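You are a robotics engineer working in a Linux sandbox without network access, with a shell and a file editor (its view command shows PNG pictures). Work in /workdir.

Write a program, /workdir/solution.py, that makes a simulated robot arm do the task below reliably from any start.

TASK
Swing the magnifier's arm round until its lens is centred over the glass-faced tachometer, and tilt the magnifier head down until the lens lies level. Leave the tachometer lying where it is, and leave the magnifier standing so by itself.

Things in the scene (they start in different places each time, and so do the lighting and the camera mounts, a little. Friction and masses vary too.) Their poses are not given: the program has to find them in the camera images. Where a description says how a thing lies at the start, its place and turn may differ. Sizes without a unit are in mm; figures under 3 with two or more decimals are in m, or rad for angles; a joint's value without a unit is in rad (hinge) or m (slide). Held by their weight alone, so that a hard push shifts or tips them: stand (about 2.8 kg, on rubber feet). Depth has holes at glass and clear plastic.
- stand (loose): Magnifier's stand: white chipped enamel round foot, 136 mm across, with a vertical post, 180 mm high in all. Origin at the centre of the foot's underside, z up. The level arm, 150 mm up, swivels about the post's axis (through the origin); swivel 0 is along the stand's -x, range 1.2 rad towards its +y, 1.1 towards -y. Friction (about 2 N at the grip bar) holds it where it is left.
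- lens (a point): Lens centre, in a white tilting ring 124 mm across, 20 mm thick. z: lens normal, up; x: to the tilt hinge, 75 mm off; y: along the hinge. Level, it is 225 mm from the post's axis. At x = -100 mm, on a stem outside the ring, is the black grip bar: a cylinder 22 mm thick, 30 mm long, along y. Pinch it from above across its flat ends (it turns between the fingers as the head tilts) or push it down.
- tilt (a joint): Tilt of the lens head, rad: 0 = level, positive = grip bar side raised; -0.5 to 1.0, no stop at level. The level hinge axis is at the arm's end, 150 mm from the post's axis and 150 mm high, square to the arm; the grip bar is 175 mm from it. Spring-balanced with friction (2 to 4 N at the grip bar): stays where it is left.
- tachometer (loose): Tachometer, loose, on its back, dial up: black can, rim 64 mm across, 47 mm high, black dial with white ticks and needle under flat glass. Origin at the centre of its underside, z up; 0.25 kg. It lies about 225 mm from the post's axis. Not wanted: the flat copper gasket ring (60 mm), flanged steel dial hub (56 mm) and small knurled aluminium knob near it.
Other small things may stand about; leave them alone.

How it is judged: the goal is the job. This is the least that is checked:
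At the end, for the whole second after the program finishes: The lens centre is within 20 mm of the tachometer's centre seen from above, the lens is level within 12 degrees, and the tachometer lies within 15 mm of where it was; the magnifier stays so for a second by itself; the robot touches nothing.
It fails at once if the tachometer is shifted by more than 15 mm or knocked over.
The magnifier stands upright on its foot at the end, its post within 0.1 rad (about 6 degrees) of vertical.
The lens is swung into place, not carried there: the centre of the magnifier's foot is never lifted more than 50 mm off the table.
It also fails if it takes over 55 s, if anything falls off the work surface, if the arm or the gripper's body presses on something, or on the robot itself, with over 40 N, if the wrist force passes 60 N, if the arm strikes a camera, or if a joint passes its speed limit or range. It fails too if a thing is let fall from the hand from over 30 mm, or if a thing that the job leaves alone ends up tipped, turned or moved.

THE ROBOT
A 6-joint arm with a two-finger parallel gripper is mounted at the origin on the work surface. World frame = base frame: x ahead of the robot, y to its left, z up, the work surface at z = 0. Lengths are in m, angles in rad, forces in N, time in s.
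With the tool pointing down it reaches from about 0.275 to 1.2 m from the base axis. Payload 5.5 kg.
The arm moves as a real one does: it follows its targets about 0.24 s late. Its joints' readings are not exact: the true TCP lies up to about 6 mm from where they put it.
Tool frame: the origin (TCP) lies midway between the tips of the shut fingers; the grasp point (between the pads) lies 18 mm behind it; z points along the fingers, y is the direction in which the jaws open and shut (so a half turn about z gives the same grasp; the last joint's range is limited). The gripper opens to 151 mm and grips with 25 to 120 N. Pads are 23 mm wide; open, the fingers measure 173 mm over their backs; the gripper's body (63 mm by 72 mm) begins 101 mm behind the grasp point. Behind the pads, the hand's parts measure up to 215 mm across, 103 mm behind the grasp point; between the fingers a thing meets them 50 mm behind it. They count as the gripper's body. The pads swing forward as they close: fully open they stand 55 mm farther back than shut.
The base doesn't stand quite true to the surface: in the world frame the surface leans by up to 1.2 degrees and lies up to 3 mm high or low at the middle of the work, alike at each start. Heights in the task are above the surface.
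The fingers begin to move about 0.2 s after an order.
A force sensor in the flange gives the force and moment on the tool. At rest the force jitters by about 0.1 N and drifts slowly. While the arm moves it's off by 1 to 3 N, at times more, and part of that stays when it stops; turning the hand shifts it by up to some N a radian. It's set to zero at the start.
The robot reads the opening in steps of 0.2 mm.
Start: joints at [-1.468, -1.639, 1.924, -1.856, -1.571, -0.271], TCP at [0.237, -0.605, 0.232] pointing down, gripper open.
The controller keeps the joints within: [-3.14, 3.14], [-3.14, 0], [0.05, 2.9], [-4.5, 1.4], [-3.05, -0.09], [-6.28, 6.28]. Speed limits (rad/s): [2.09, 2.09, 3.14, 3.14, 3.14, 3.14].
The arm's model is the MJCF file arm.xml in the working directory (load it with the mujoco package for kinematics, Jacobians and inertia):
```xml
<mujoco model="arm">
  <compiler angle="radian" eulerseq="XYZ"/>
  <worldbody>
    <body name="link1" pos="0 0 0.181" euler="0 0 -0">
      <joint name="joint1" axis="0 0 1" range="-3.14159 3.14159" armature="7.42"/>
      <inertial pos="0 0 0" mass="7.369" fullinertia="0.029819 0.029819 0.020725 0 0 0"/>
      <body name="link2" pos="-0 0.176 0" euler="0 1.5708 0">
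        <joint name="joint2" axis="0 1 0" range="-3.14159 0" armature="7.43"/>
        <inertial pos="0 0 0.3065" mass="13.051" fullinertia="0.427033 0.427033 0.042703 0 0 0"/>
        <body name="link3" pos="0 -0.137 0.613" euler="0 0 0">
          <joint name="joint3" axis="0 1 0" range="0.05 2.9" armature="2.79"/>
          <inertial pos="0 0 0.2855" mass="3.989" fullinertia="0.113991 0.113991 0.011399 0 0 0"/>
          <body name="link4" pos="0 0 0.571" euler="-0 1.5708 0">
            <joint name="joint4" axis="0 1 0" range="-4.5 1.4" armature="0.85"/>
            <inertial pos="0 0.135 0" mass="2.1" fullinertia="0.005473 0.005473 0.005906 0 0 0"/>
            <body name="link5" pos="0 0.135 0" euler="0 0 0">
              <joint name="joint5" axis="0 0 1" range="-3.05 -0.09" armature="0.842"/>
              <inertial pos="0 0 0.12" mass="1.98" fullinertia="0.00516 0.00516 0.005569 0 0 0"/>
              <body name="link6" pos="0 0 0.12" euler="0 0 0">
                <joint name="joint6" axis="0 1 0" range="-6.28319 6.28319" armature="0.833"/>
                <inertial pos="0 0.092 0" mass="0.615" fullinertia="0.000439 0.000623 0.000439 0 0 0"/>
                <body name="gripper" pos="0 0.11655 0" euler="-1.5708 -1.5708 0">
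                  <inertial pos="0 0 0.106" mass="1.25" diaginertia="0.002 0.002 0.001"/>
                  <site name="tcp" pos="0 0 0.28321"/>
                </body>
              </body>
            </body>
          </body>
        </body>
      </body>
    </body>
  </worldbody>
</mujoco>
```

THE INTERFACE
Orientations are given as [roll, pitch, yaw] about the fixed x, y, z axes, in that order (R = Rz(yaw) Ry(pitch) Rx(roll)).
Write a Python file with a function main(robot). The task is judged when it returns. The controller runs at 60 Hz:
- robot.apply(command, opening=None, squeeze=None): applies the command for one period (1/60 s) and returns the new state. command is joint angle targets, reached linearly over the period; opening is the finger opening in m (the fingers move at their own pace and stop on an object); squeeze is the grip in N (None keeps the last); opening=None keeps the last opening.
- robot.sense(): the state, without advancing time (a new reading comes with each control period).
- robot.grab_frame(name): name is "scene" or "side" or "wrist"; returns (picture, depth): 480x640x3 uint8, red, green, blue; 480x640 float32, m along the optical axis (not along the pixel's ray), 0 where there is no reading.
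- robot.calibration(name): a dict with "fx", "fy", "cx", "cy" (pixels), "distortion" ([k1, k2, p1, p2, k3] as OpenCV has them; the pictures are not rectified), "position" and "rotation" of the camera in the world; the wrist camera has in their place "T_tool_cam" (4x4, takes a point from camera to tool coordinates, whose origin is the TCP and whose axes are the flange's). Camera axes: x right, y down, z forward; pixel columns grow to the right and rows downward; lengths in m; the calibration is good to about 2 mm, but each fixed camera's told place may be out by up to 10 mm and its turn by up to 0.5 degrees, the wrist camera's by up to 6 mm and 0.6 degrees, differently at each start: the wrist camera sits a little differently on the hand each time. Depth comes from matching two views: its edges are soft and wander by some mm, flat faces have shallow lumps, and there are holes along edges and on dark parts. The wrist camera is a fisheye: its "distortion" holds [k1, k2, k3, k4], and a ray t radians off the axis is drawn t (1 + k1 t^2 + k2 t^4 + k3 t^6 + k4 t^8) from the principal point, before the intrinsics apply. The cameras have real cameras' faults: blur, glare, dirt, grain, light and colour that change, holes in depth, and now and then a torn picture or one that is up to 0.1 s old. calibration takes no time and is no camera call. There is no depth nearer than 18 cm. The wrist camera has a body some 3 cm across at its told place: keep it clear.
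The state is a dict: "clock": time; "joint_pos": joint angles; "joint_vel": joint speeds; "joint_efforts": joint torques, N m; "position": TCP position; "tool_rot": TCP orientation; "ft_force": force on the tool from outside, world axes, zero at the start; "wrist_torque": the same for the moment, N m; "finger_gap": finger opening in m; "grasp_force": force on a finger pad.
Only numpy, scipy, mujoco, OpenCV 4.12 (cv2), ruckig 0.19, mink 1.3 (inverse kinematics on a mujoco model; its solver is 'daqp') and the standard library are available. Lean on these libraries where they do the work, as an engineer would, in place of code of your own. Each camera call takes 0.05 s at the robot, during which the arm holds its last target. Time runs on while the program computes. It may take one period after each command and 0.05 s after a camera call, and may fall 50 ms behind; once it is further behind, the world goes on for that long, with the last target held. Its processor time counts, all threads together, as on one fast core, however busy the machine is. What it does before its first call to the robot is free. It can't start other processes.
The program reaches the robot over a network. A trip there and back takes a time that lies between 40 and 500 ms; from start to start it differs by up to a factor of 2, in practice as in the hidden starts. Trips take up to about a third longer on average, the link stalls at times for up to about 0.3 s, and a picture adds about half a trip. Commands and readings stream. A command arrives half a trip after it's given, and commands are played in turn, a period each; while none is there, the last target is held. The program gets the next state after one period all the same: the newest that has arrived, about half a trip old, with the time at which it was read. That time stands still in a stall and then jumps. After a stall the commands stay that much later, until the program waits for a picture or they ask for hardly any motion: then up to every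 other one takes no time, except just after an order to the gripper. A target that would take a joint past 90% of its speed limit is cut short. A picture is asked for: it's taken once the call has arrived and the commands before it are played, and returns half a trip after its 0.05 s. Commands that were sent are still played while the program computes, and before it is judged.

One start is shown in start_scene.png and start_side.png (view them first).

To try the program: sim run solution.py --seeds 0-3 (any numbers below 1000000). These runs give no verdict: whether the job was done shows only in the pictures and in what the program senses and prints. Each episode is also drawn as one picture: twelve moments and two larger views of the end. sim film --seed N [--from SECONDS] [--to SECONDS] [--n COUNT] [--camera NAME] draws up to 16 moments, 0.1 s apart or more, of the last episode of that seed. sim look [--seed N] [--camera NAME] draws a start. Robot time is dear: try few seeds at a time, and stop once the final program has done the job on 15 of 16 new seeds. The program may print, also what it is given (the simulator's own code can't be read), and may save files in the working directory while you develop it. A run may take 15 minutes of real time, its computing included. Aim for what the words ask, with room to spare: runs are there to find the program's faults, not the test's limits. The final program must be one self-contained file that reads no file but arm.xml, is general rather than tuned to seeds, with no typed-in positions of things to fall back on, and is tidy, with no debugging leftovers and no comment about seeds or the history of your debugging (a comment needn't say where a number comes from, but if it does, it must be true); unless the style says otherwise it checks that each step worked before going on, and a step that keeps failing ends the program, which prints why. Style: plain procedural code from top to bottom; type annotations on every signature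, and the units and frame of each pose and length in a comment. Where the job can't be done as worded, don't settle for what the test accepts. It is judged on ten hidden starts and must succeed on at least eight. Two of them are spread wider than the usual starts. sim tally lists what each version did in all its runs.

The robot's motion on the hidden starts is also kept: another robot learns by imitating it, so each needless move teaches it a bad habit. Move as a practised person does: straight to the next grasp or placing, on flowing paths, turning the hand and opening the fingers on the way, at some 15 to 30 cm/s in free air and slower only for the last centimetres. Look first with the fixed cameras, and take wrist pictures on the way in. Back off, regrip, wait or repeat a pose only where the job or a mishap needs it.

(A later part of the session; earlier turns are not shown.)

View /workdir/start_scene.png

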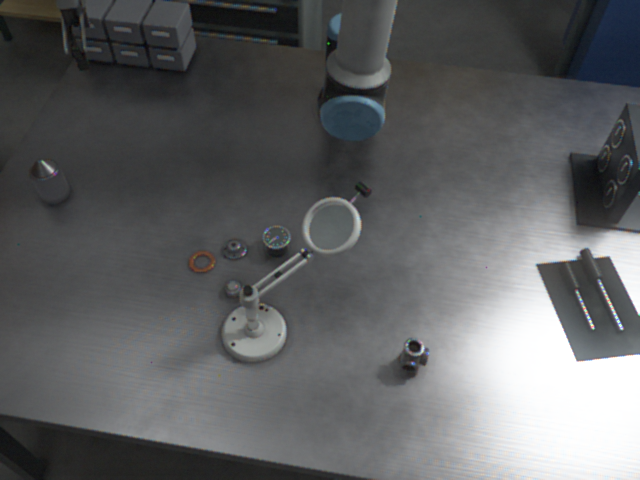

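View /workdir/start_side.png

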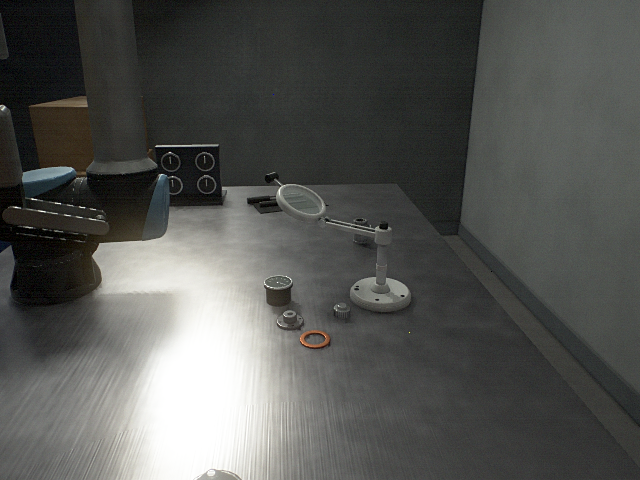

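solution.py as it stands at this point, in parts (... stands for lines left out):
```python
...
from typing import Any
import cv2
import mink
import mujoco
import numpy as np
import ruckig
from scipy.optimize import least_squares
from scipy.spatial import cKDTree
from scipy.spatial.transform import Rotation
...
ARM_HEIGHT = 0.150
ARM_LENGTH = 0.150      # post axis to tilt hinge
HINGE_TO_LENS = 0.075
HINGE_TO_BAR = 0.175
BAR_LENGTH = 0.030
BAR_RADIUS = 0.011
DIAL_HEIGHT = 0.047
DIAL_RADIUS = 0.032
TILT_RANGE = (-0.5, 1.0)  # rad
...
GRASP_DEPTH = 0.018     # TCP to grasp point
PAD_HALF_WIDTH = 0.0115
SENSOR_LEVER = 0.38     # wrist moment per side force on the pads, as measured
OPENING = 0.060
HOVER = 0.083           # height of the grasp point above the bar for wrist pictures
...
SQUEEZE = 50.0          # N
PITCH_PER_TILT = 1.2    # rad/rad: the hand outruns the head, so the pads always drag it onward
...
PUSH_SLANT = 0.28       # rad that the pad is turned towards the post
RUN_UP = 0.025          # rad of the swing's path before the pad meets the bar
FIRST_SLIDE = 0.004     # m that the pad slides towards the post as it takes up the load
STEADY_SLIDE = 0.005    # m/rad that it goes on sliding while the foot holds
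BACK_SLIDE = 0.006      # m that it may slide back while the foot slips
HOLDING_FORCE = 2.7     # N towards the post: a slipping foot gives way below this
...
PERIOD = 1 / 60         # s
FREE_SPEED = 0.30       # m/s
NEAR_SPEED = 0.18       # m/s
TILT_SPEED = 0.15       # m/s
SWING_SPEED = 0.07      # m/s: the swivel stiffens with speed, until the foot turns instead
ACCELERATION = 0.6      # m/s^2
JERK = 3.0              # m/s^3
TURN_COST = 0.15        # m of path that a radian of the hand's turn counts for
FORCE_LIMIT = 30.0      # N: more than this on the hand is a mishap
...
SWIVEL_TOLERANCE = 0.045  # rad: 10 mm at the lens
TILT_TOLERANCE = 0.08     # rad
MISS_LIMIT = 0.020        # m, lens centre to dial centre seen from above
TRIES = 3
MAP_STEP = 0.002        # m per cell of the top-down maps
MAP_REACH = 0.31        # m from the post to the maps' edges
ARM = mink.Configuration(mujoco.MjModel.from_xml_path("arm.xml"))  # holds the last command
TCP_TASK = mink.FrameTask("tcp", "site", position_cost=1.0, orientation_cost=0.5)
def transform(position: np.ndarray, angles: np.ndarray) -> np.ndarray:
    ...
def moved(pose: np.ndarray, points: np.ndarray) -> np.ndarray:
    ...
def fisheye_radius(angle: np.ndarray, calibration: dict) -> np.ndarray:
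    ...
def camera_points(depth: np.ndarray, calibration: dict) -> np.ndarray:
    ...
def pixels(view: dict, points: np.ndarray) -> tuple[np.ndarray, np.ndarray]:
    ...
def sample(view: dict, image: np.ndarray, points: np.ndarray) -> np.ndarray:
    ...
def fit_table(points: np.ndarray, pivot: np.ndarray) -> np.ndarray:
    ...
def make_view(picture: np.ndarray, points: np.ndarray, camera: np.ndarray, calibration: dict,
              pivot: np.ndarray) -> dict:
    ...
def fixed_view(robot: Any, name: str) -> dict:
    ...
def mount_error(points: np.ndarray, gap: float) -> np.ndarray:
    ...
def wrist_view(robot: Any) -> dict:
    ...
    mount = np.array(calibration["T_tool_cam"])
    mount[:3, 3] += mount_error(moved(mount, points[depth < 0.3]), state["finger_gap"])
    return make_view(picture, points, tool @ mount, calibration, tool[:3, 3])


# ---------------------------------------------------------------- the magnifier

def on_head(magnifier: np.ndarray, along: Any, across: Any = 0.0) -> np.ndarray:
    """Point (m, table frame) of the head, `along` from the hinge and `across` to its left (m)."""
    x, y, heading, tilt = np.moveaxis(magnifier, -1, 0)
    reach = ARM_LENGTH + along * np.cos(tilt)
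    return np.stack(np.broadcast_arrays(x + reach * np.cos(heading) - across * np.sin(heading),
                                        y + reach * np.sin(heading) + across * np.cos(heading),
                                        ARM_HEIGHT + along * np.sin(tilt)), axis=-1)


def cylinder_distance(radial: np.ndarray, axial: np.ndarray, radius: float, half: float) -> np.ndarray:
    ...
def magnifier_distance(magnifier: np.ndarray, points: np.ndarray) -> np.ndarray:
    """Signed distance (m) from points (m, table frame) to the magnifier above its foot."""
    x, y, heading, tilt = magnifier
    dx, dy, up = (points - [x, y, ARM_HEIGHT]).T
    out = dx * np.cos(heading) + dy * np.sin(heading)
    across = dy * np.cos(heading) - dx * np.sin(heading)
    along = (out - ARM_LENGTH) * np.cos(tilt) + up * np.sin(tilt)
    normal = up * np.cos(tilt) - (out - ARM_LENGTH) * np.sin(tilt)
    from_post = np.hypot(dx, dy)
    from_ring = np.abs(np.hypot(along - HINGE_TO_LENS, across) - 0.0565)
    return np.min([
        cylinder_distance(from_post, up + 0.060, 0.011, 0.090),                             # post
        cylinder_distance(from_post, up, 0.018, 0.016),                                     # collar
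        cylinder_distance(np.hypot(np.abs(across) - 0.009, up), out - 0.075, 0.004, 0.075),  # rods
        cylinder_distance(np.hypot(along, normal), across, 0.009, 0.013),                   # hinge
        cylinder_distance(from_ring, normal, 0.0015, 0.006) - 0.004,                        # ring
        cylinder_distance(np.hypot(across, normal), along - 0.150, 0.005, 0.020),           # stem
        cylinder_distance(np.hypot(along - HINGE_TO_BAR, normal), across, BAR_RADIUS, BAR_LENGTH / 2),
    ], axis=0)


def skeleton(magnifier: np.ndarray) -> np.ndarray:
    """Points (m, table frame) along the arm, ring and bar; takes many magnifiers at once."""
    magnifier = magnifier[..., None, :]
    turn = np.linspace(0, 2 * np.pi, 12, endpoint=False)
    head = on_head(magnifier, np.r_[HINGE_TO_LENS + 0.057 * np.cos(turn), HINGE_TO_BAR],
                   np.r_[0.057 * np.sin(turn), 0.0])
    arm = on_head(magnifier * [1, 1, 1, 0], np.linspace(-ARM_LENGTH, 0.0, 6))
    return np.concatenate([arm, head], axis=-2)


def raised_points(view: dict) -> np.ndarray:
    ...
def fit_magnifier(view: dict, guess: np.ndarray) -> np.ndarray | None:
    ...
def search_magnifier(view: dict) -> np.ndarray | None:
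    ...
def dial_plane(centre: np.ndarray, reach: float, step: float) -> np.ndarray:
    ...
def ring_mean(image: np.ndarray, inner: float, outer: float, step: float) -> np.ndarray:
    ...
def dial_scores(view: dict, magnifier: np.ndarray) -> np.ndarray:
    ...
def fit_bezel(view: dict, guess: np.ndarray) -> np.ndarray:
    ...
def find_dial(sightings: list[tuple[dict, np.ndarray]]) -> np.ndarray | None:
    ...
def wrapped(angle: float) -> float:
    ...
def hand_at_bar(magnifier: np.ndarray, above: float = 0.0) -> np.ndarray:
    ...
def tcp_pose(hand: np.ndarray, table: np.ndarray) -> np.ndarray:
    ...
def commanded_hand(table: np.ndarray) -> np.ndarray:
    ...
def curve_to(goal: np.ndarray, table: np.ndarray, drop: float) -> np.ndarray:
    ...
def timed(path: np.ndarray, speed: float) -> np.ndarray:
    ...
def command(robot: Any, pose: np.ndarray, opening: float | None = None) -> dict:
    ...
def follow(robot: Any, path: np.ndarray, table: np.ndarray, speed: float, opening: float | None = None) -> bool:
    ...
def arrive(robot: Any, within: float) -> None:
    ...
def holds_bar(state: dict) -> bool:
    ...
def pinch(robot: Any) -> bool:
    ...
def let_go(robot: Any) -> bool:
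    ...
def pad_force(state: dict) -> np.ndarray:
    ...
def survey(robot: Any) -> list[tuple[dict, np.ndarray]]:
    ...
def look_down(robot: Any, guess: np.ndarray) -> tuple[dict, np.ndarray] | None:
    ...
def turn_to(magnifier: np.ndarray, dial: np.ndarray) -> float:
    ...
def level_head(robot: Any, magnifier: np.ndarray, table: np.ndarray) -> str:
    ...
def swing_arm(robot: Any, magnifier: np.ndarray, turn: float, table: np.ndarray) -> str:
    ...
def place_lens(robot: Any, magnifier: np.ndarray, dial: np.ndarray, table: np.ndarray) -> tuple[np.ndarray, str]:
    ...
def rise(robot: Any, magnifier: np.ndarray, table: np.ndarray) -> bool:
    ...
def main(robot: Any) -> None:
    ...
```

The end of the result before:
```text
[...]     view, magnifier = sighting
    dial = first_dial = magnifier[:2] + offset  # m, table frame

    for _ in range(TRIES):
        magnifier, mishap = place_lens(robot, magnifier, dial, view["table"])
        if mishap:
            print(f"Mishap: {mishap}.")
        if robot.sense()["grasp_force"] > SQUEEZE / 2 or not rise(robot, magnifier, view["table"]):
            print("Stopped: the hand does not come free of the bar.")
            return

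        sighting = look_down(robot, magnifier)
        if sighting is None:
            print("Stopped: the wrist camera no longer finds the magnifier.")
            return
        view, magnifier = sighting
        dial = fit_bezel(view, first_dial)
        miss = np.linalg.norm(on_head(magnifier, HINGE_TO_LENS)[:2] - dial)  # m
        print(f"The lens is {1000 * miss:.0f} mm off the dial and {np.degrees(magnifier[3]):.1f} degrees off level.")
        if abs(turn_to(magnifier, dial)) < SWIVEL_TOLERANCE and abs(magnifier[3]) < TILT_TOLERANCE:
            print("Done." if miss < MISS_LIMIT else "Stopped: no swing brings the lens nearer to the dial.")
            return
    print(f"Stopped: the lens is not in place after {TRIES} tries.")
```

```bash
cd /workdir; cat > sweep.py <<'E'
import numpy as np, solution as S
from scipy.spatial.transform import Rotation as Rot
np.set_printoptions(precision=2,suppress=True,linewidth=200)
q0=np.array([-1.468,-1.639,1.924,-1.856,-1.571,-0.271]);lim=np.array([2.09,2.09,3.14,3.14,3.14,3.14])
class R:
    def __init__(s): s.Q=[q0];s.gap=.15;s.err=0
    def sense(s):
        T=S.ARM.get_transform_frame_to_world('tcp','site').as_matrix()
        return dict(position=T[:3,3],tool_rot=Rot.from_matrix(T[:3,:3]).as_euler('xyz'),ft_force=np.zeros(3),wrist_torque=np.zeros(3),finger_gap=s.gap,grasp_force=50 if s.gap<.04 else 1)
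    def apply(s,q,o=None,sq=None):
        s.Q.append(q.copy());s.gap=s.gap if o is None else max(o,.029)
        s.err=max(s.err,np.abs(S.TCP_TASK.compute_error(S.ARM)[:3]).max());return s.sense()
rng=np.random.default_rng(0);res=[]
for i in range(120):
    yaw=rng.uniform(-.6,.6);side=1 if i%4 else -1
    m=np.array([rng.uniform(.61,.86),rng.uniform(-.3,.2),np.pi+yaw-side*rng.uniform(.6,1.2),rng.uniform(.4,1.)]);a=np.pi+yaw+side*rng.uniform(-.3,.8)
    dial=m[:2]+.225*np.array([np.cos(a),np.sin(a)]);r=R();S.ARM.update(q0);T=np.eye(4)
    S.follow(r,S.curve_to(S.hand_at_bar(m,S.HOVER),T,.08),T,.3,.06);n,mis=S.place_lens(r,m,dial,T);S.rise(r,n,T)
    Q=np.array(r.Q);sp=(np.abs(np.diff(Q,axis=0))*60/lim).max(0)
    res.append(np.r_[sp.max(),r.err*1e3,len(Q)/60,Q.min(0),Q.max(0),S.turn_to(n,dial)])
    if sp.max()>.7 or r.err>.001 or mis: print(m,sp,r.err,mis)
res=np.array(res);print(res.min(0));print(res.max(0))
E
python sweep.py
```

```text
[ 0.27  0.    9.73 -1.47 -2.41  1.07 -3.12 -2.68 -2.48 -0.64 -1.64  2.08 -1.66 -1.57 -0.27 -0.  ]
[ 0.56  0.   18.62 -1.47 -1.65  1.92 -1.89 -1.57 -0.27  0.46 -0.89  2.51 -0.56 -0.55  1.91  0.  ]
```

```bash
cd /workdir; python - <<'E'
s=open('solution.py').read()
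s=s.replace("along: Any, across: Any = 0.0","along: float | np.ndarray, across: float | np.ndarray = 0.0")
a=s.index("    return np.min([\n");b=s.index("def skeleton")
s=s[:a]+'''    post = cylinder_distance(from_post, up + 0.060, 0.011, 0.090)
    collar = cylinder_distance(from_post, up, 0.018, 0.016)
    rods = cylinder_distance(np.hypot(np.abs(across) - 0.009, up), out - 0.075, 0.004, 0.075)
    hinge = cylinder_distance(np.hypot(along, normal), across, 0.009, 0.013)
    ring = cylinder_distance(from_ring, normal, 0.0015, 0.006) - 0.004
    stem = cylinder_distance(np.hypot(across, normal), along - 0.150, 0.005, 0.020)
    bar = cylinder_distance(np.hypot(along - HINGE_TO_BAR, normal), across, BAR_RADIUS, BAR_LENGTH / 2)
    return np.min([post, collar, rods, hinge, ring, stem, bar], axis=0)


'''+s[b:]
open('solution.py','w').write(s)
E
sim run solution.py --seeds 100-107
```

```text
seed 100: ran (15.93 s, 0.22 s of it while the program computed)
  peaks (forces smoothed over 0.04 s; joint_speed as a share of its limit): {'wrist_N': 13.55, 'joint_speed': 0.29}
  printed:
    The lens is 5 mm off the dial and 0.2 degrees off level.
    Done.
seed 101: ran (14.97 s, 0.3 s of it while the program computed)
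  peaks (forces smoothed over 0.04 s; joint_speed as a share of its limit): {'wrist_N': 12.33, 'joint_speed': 0.32}
  printed:
    The lens is 2 mm off the dial and -0.3 degrees off level.
    Done.
seed 102: ran (14.82 s, 0.28 s of it while the program computed)
  peaks (forces smoothed over 0.04 s; joint_speed as a share of its limit): {'wrist_N': 5.9, 'joint_speed': 0.37}
  printed:
    The lens is 3 mm off the dial and 1.4 degrees off level.
    Done.
seed 103: ran (14.96 s, 0.22 s of it while the program computed)
  peaks (forces smoothed over 0.04 s; joint_speed as a share of its limit): {'wrist_N': 5.48, 'joint_speed': 0.29}
  printed:
    The lens is 6 mm off the dial and 0.0 degrees off level.
    Done.
seed 104: ran (19.3 s, 0.27 s of it while the program computed)
  peaks (forces smoothed over 0.04 s; joint_speed as a share of its limit): {'wrist_N': 13.57, 'joint_speed': 0.31}
  printed:
    The lens is 3 mm off the dial and 0.2 degrees off level.
    Done.
seed 105: ran (20.44 s, 0.2 s of it while the program computed)
  peaks (forces smoothed over 0.04 s; joint_speed as a share of its limit): {'wrist_N': 9.26, 'joint_speed': 0.35}
  printed:
    The lens is 7 mm off the dial and -0.4 degrees off level.
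    Done.
seed 106: ran (17.24 s, 0.25 s of it while the program computed)
  peaks (forces smoothed over 0.04 s; joint_speed as a share of its limit): {'wrist_N': 10.12, 'joint_speed': 0.36}
  printed:
    The lens is 6 mm off the dial and -0.5 degrees off level.
    Done.
seed 107: ran (20.29 s, 0.23 s of it while the program computed)
  peaks (forces smoothed over 0.04 s; joint_speed as a share of its limit): {'wrist_N': 7.19, 'joint_speed': 0.31}
  printed:
    The lens is 4 mm off the dial and -0.1 degrees off level.
    Done.
seed 100 drawn, picture: /workdir/pics/film_62_100.png
seed 101 drawn, picture: /workdir/pics/film_62_101.png
seed 102 drawn, picture: /workdir/pics/film_62_102.png
seed 103 drawn, picture: /workdir/pics/film_62_103.png
seed 104 drawn, picture: /workdir/pics/film_62_104.png
seed 105 drawn, picture: /workdir/pics/film_62_105.png
seed 106 drawn, picture: /workdir/pics/film_62_106.png
seed 107 drawn, picture: /workdir/pics/film_62_107.png
8 run
```

```bash
cd /workdir; sim run solution.py --seeds 108-115 | grep -v drawn; sim film --seed 104 --n 2 --camera scene; python - <<'E'
import cv2,glob,numpy as np
fs=[sorted(glob.glob(f'pics/film_*_{s}.png'))[-1] for s in range(100,116)]
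im=[cv2.imread(f) for f in fs];print(im[0].shape,[ (f,cv2.imread(f).shape) for f in glob.glob('pics/part*104*')])
t=[cv2.resize(np.hstack([a[675:975,170:430],a[825:1050,760:1020][:225].repeat(1,0).tolist() and cv2.copyMakeBorder(a[825:1050,760:1020],0,75,0,0,0)]),None,fx=.92,fy=.92) for a in im]
cv2.imwrite('m.png',np.vstack([np.hstack(t[i:i+4]) for i in range(0,16,4)]))
E
```

View /workdir/m.png

```text
seed 108: ran (17.62 s, 0.23 s of it while the program computed)
  peaks (forces smoothed over 0.04 s; joint_speed as a share of its limit): {'wrist_N': 5.06, 'joint_speed': 0.3}
  printed:
    The lens is 6 mm off the dial and 0.2 degrees off level.
    Done.
seed 109: ran (15.03 s, 0.17 s of it while the program computed)
  peaks (forces smoothed over 0.04 s; joint_speed as a share of its limit): {'wrist_N': 15.16, 'joint_speed': 0.37}
  printed:
    The lens is 3 mm off the dial and -0.1 degrees off level.
    Done.
seed 110: ran (15.87 s, 0.27 s of it while the program computed)
  peaks (forces smoothed over 0.04 s; joint_speed as a share of its limit): {'wrist_N': 11.42, 'joint_speed': 0.31}
  printed:
    The lens is 6 mm off the dial and -0.7 degrees off level.
    Done.
seed 111: ran (17.74 s, 0.17 s of it while the program computed)
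  peaks (forces smoothed over 0.04 s; joint_speed as a share of its limit): {'wrist_N': 16.28, 'joint_speed': 0.35}
  printed:
    The lens is 5 mm off the dial and -0.6 degrees off level.
    Done.
seed 112: ran (15.02 s, 0.19 s of it while the program computed)
  peaks (forces smoothed over 0.04 s; joint_speed as a share of its limit): {'wrist_N': 7.86, 'joint_speed': 0.37}
  printed:
    The lens is 3 mm off the dial and -0.4 degrees off level.
    Done.
seed 113: ran (17.33 s, 0.26 s of it while the program computed)
  peaks (forces smoothed over 0.04 s; joint_speed as a share of its limit): {'wrist_N': 6.82, 'joint_speed': 0.36}
  printed:
    The lens is 4 mm off the dial and -0.6 degrees off level.
    Done.
seed 114: ran (20.04 s, 0.27 s of it while the program computed)
  peaks (forces smoothed over 0.04 s; joint_speed as a share of its limit): {'wrist_N': 5.51, 'joint_speed': 0.3}
  printed:
    The lens is 4 mm off the dial and 0.3 degrees off level.
    Done.
seed 115: ran (19.38 s, 0.23 s of it while the program computed)
  peaks (forces smoothed over 0.04 s; joint_speed as a share of its limit): {'wrist_N': 6.78, 'joint_speed': 0.32}
  printed:
    The lens is 6 mm off the dial and 0.3 degrees off level.
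    Done.
8 run
picture: /workdir/pics/part_1_104.png
(1125, 1200, 3) [('pics/part_1_104.png', (450, 1200, 3))]
```

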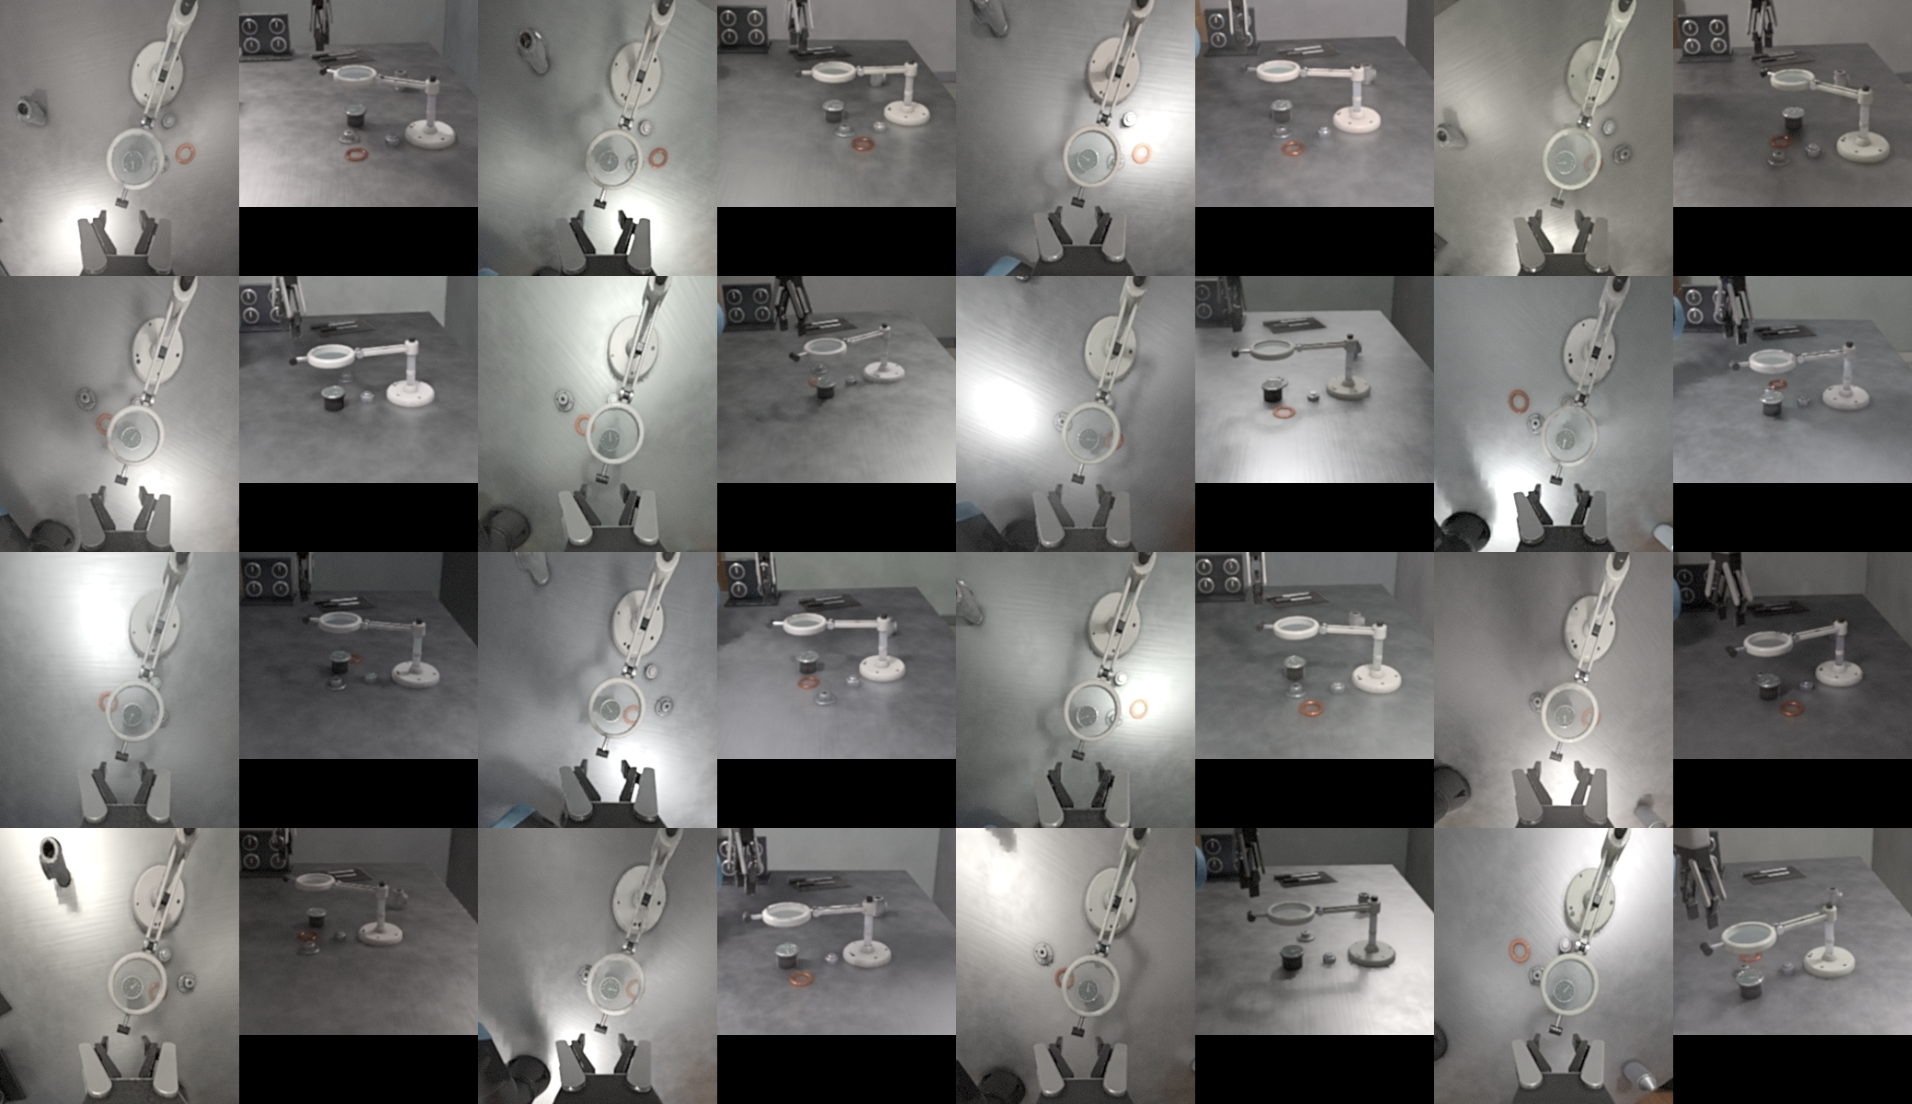

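```bash
cd /workdir; for s in $(seq 100 115); do sim film --seed $s --n 2 --camera scene >/dev/null; done; python - <<'E'
import cv2,glob,numpy as np,os
T=[]
for s in range(100,116):
    a=cv2.imread(max(glob.glob(f'pics/part_*_{s}.png'),key=os.path.getmtime));A,B=a[:,:600],a[:,600:]
    g=cv2.GaussianBlur(cv2.cvtColor(A,6),(0,0),1).astype(np.float32);y,x=np.mgrid[-38:39,-38:39];r=np.hypot(x,y*1.07)
    k=((r>20)&(r<27))/((r>20)&(r<27)).sum()-((r>31)&(r<37))/((r>31)&(r<37)).sum()
    m=cv2.filter2D(g,-1,k.astype(np.float32));m[:235]=m[380:]=-99;m[:,:170]=m[:,400:]=-99;cy,cx=np.unravel_index(m.argmax(),m.shape)
    t=cv2.resize(np.hstack([I[cy-40:cy+40,cx-40:cx+40] for I in(A,B)]),None,fx=3,fy=3,interpolation=cv2.INTER_CUBIC);cv2.putText(t,str(s),(4,20),0,.7,(0,255,255),2);T.append(t)
cv2.imwrite('m.png',np.vstack([np.hstack(T[i:i+4]) for i in range(0,16,4)]))
E
sim tally | tail -8
```

View /workdir/m.png

```text
version 11, dev.py: 4 runs, on seeds 12-15; peak wrist force 15 N, highest fall 0 mm, largest shift of a thing to be left alone 0 mm
version 12, dev.py: 4 runs, on seeds 12,16-18; peak wrist force 11 N, highest fall 0 mm, largest shift of a thing to be left alone 0 mm
version 13, dev.py: 2 runs, on seeds 17-18; peak wrist force 2 N, highest fall 0 mm, largest shift of a thing to be left alone 0 mm
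version 14, dev.py: 4 runs, on seeds 12,16,19-20; peak wrist force 13 N, highest fall 0 mm, largest shift of a thing to be left alone 0 mm
version 15, dev.py: 2 runs, on seeds 12,16; peak wrist force 13 N, highest fall 0 mm, largest shift of a thing to be left alone 0 mm
version 16, dev.py: 2 runs, on seeds 19-20; peak wrist force 10 N, highest fall 0 mm, largest shift of a thing to be left alone 0 mm
version 17, dev.py: 1 runs, on seeds 19; peak wrist force 6 N, highest fall 0 mm, largest shift of a thing to be left alone 0 mm
version 18, solution.py as it stands: 16 runs, on seeds 100-115; peak wrist force 16 N, highest fall 0 mm, largest shift of a thing to be left alone 0 mm
```

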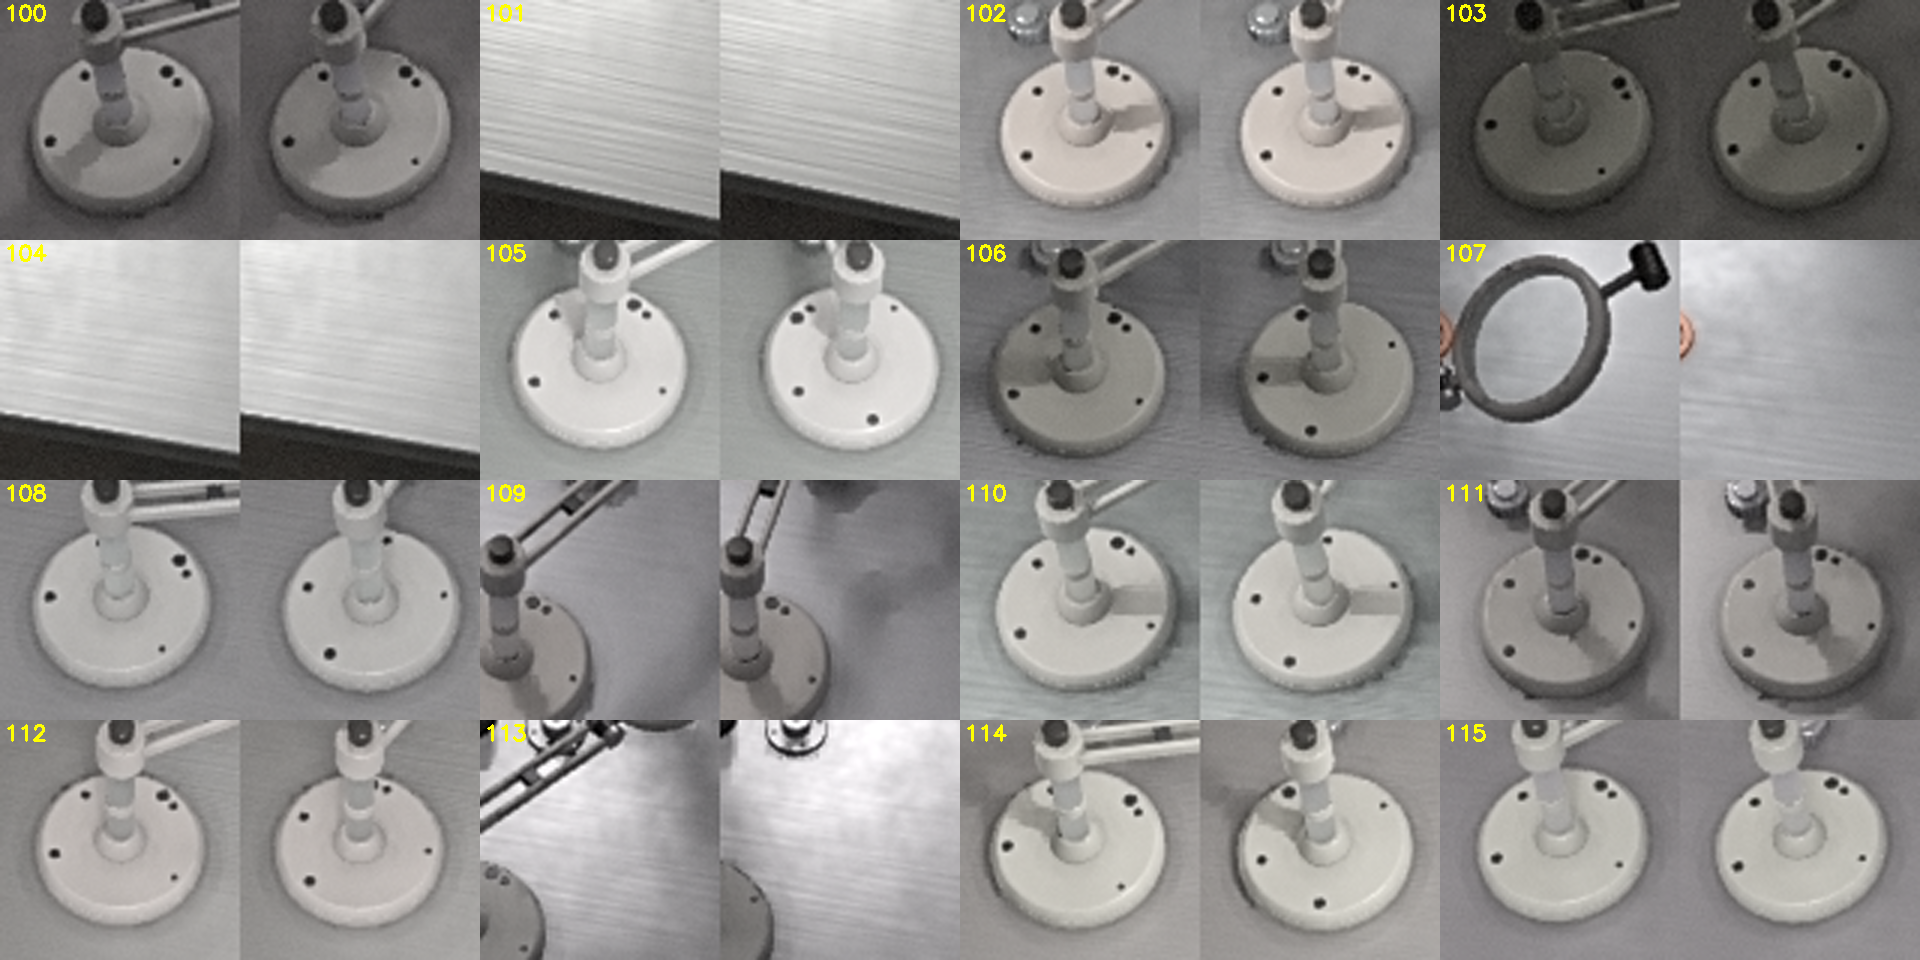

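```bash
cd /workdir; python - <<'E'
import cv2,glob,numpy as np,os
T=[]
for s in (101,104,107,109,113):
    a=cv2.imread(max(glob.glob(f'pics/part_*_{s}.png'),key=os.path.getmtime))
    t=cv2.resize(np.hstack([a[215:365,o+160:o+370] for o in(0,600)]),None,fx=2.25,fy=2.25,interpolation=cv2.INTER_CUBIC);cv2.putText(t,str(s),(4,20),0,.7,(0,255,255),2);T.append(t)
T.append(T[0]*0);cv2.imwrite('m.png',np.vstack([np.hstack(T[i:i+2]) for i in range(0,6,2)]))
E
mkdir -p dev && mv an*.py c1.py core.py dev.py ev.py foot.py grab.py p1.py sweep.py t1.py t2.py tail*.py v*.py data w.png scene.png side.png dev/; ls
```

View /workdir/m.png

```text
arm.xml
dev
m.png
pics
solution.py
start_scene.png
start_side.png
```

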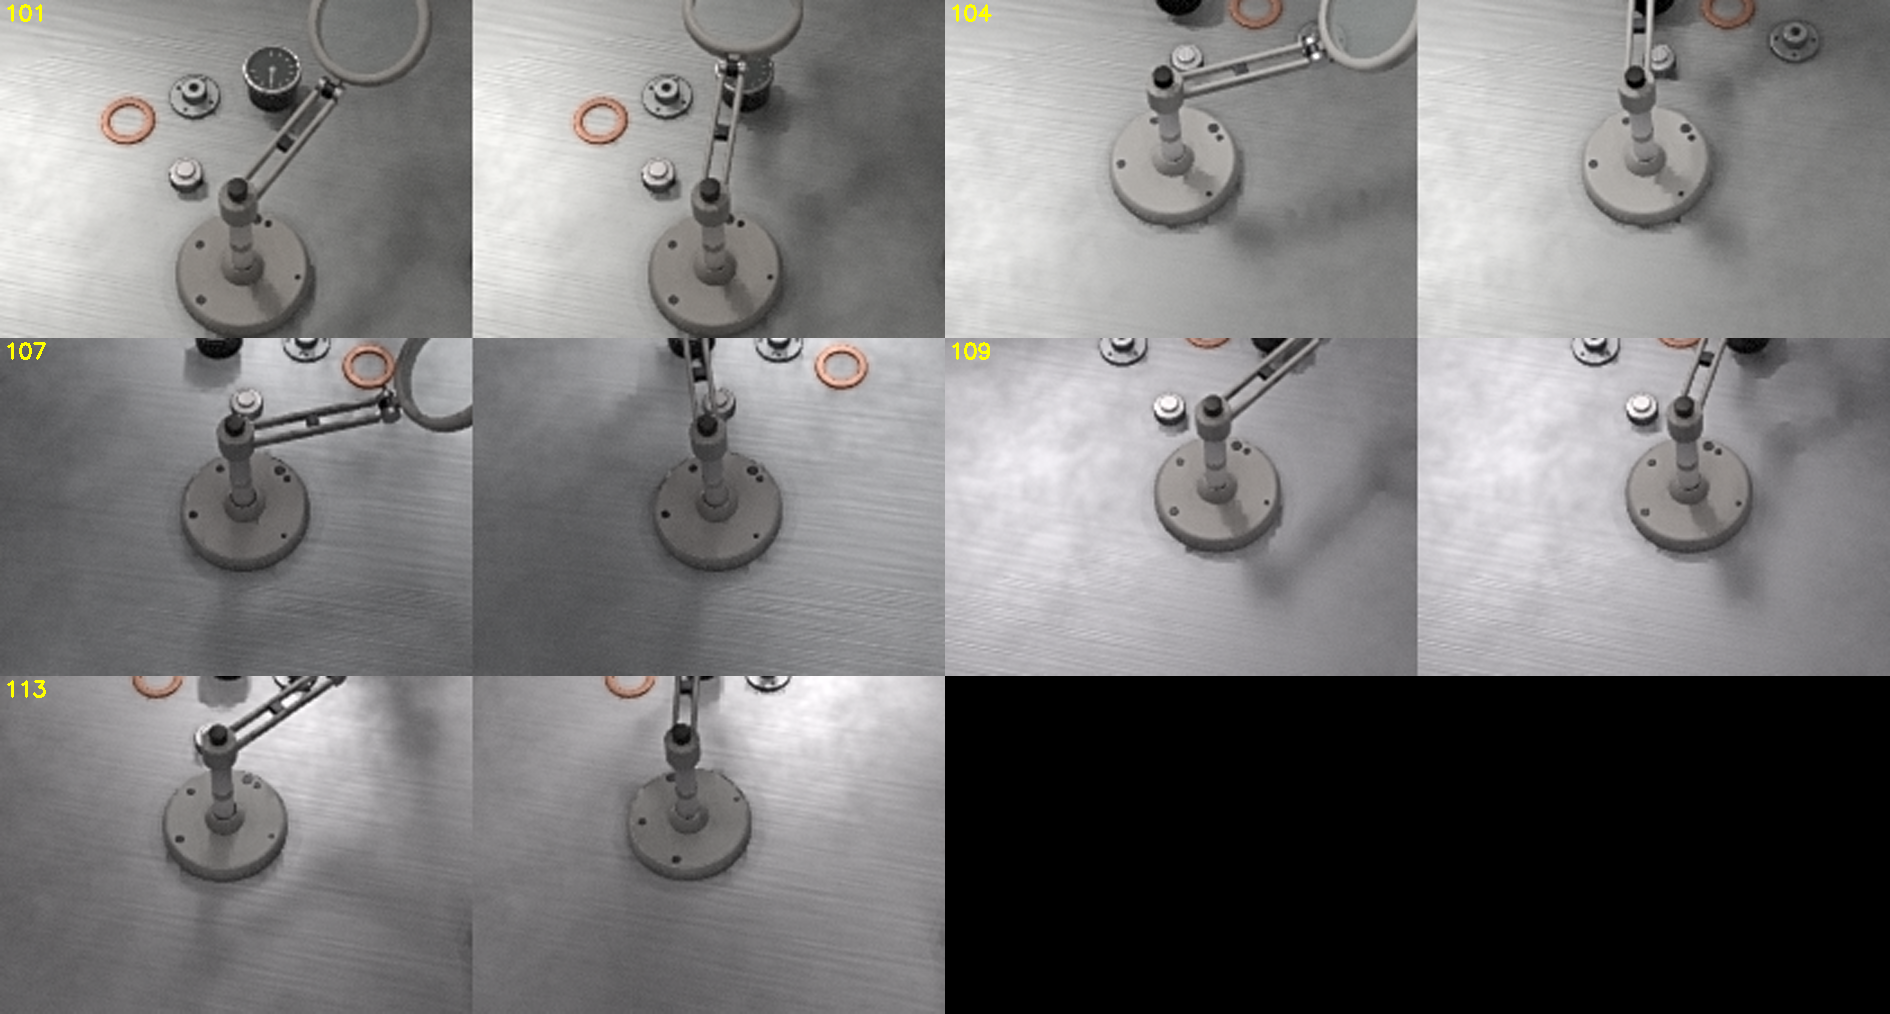

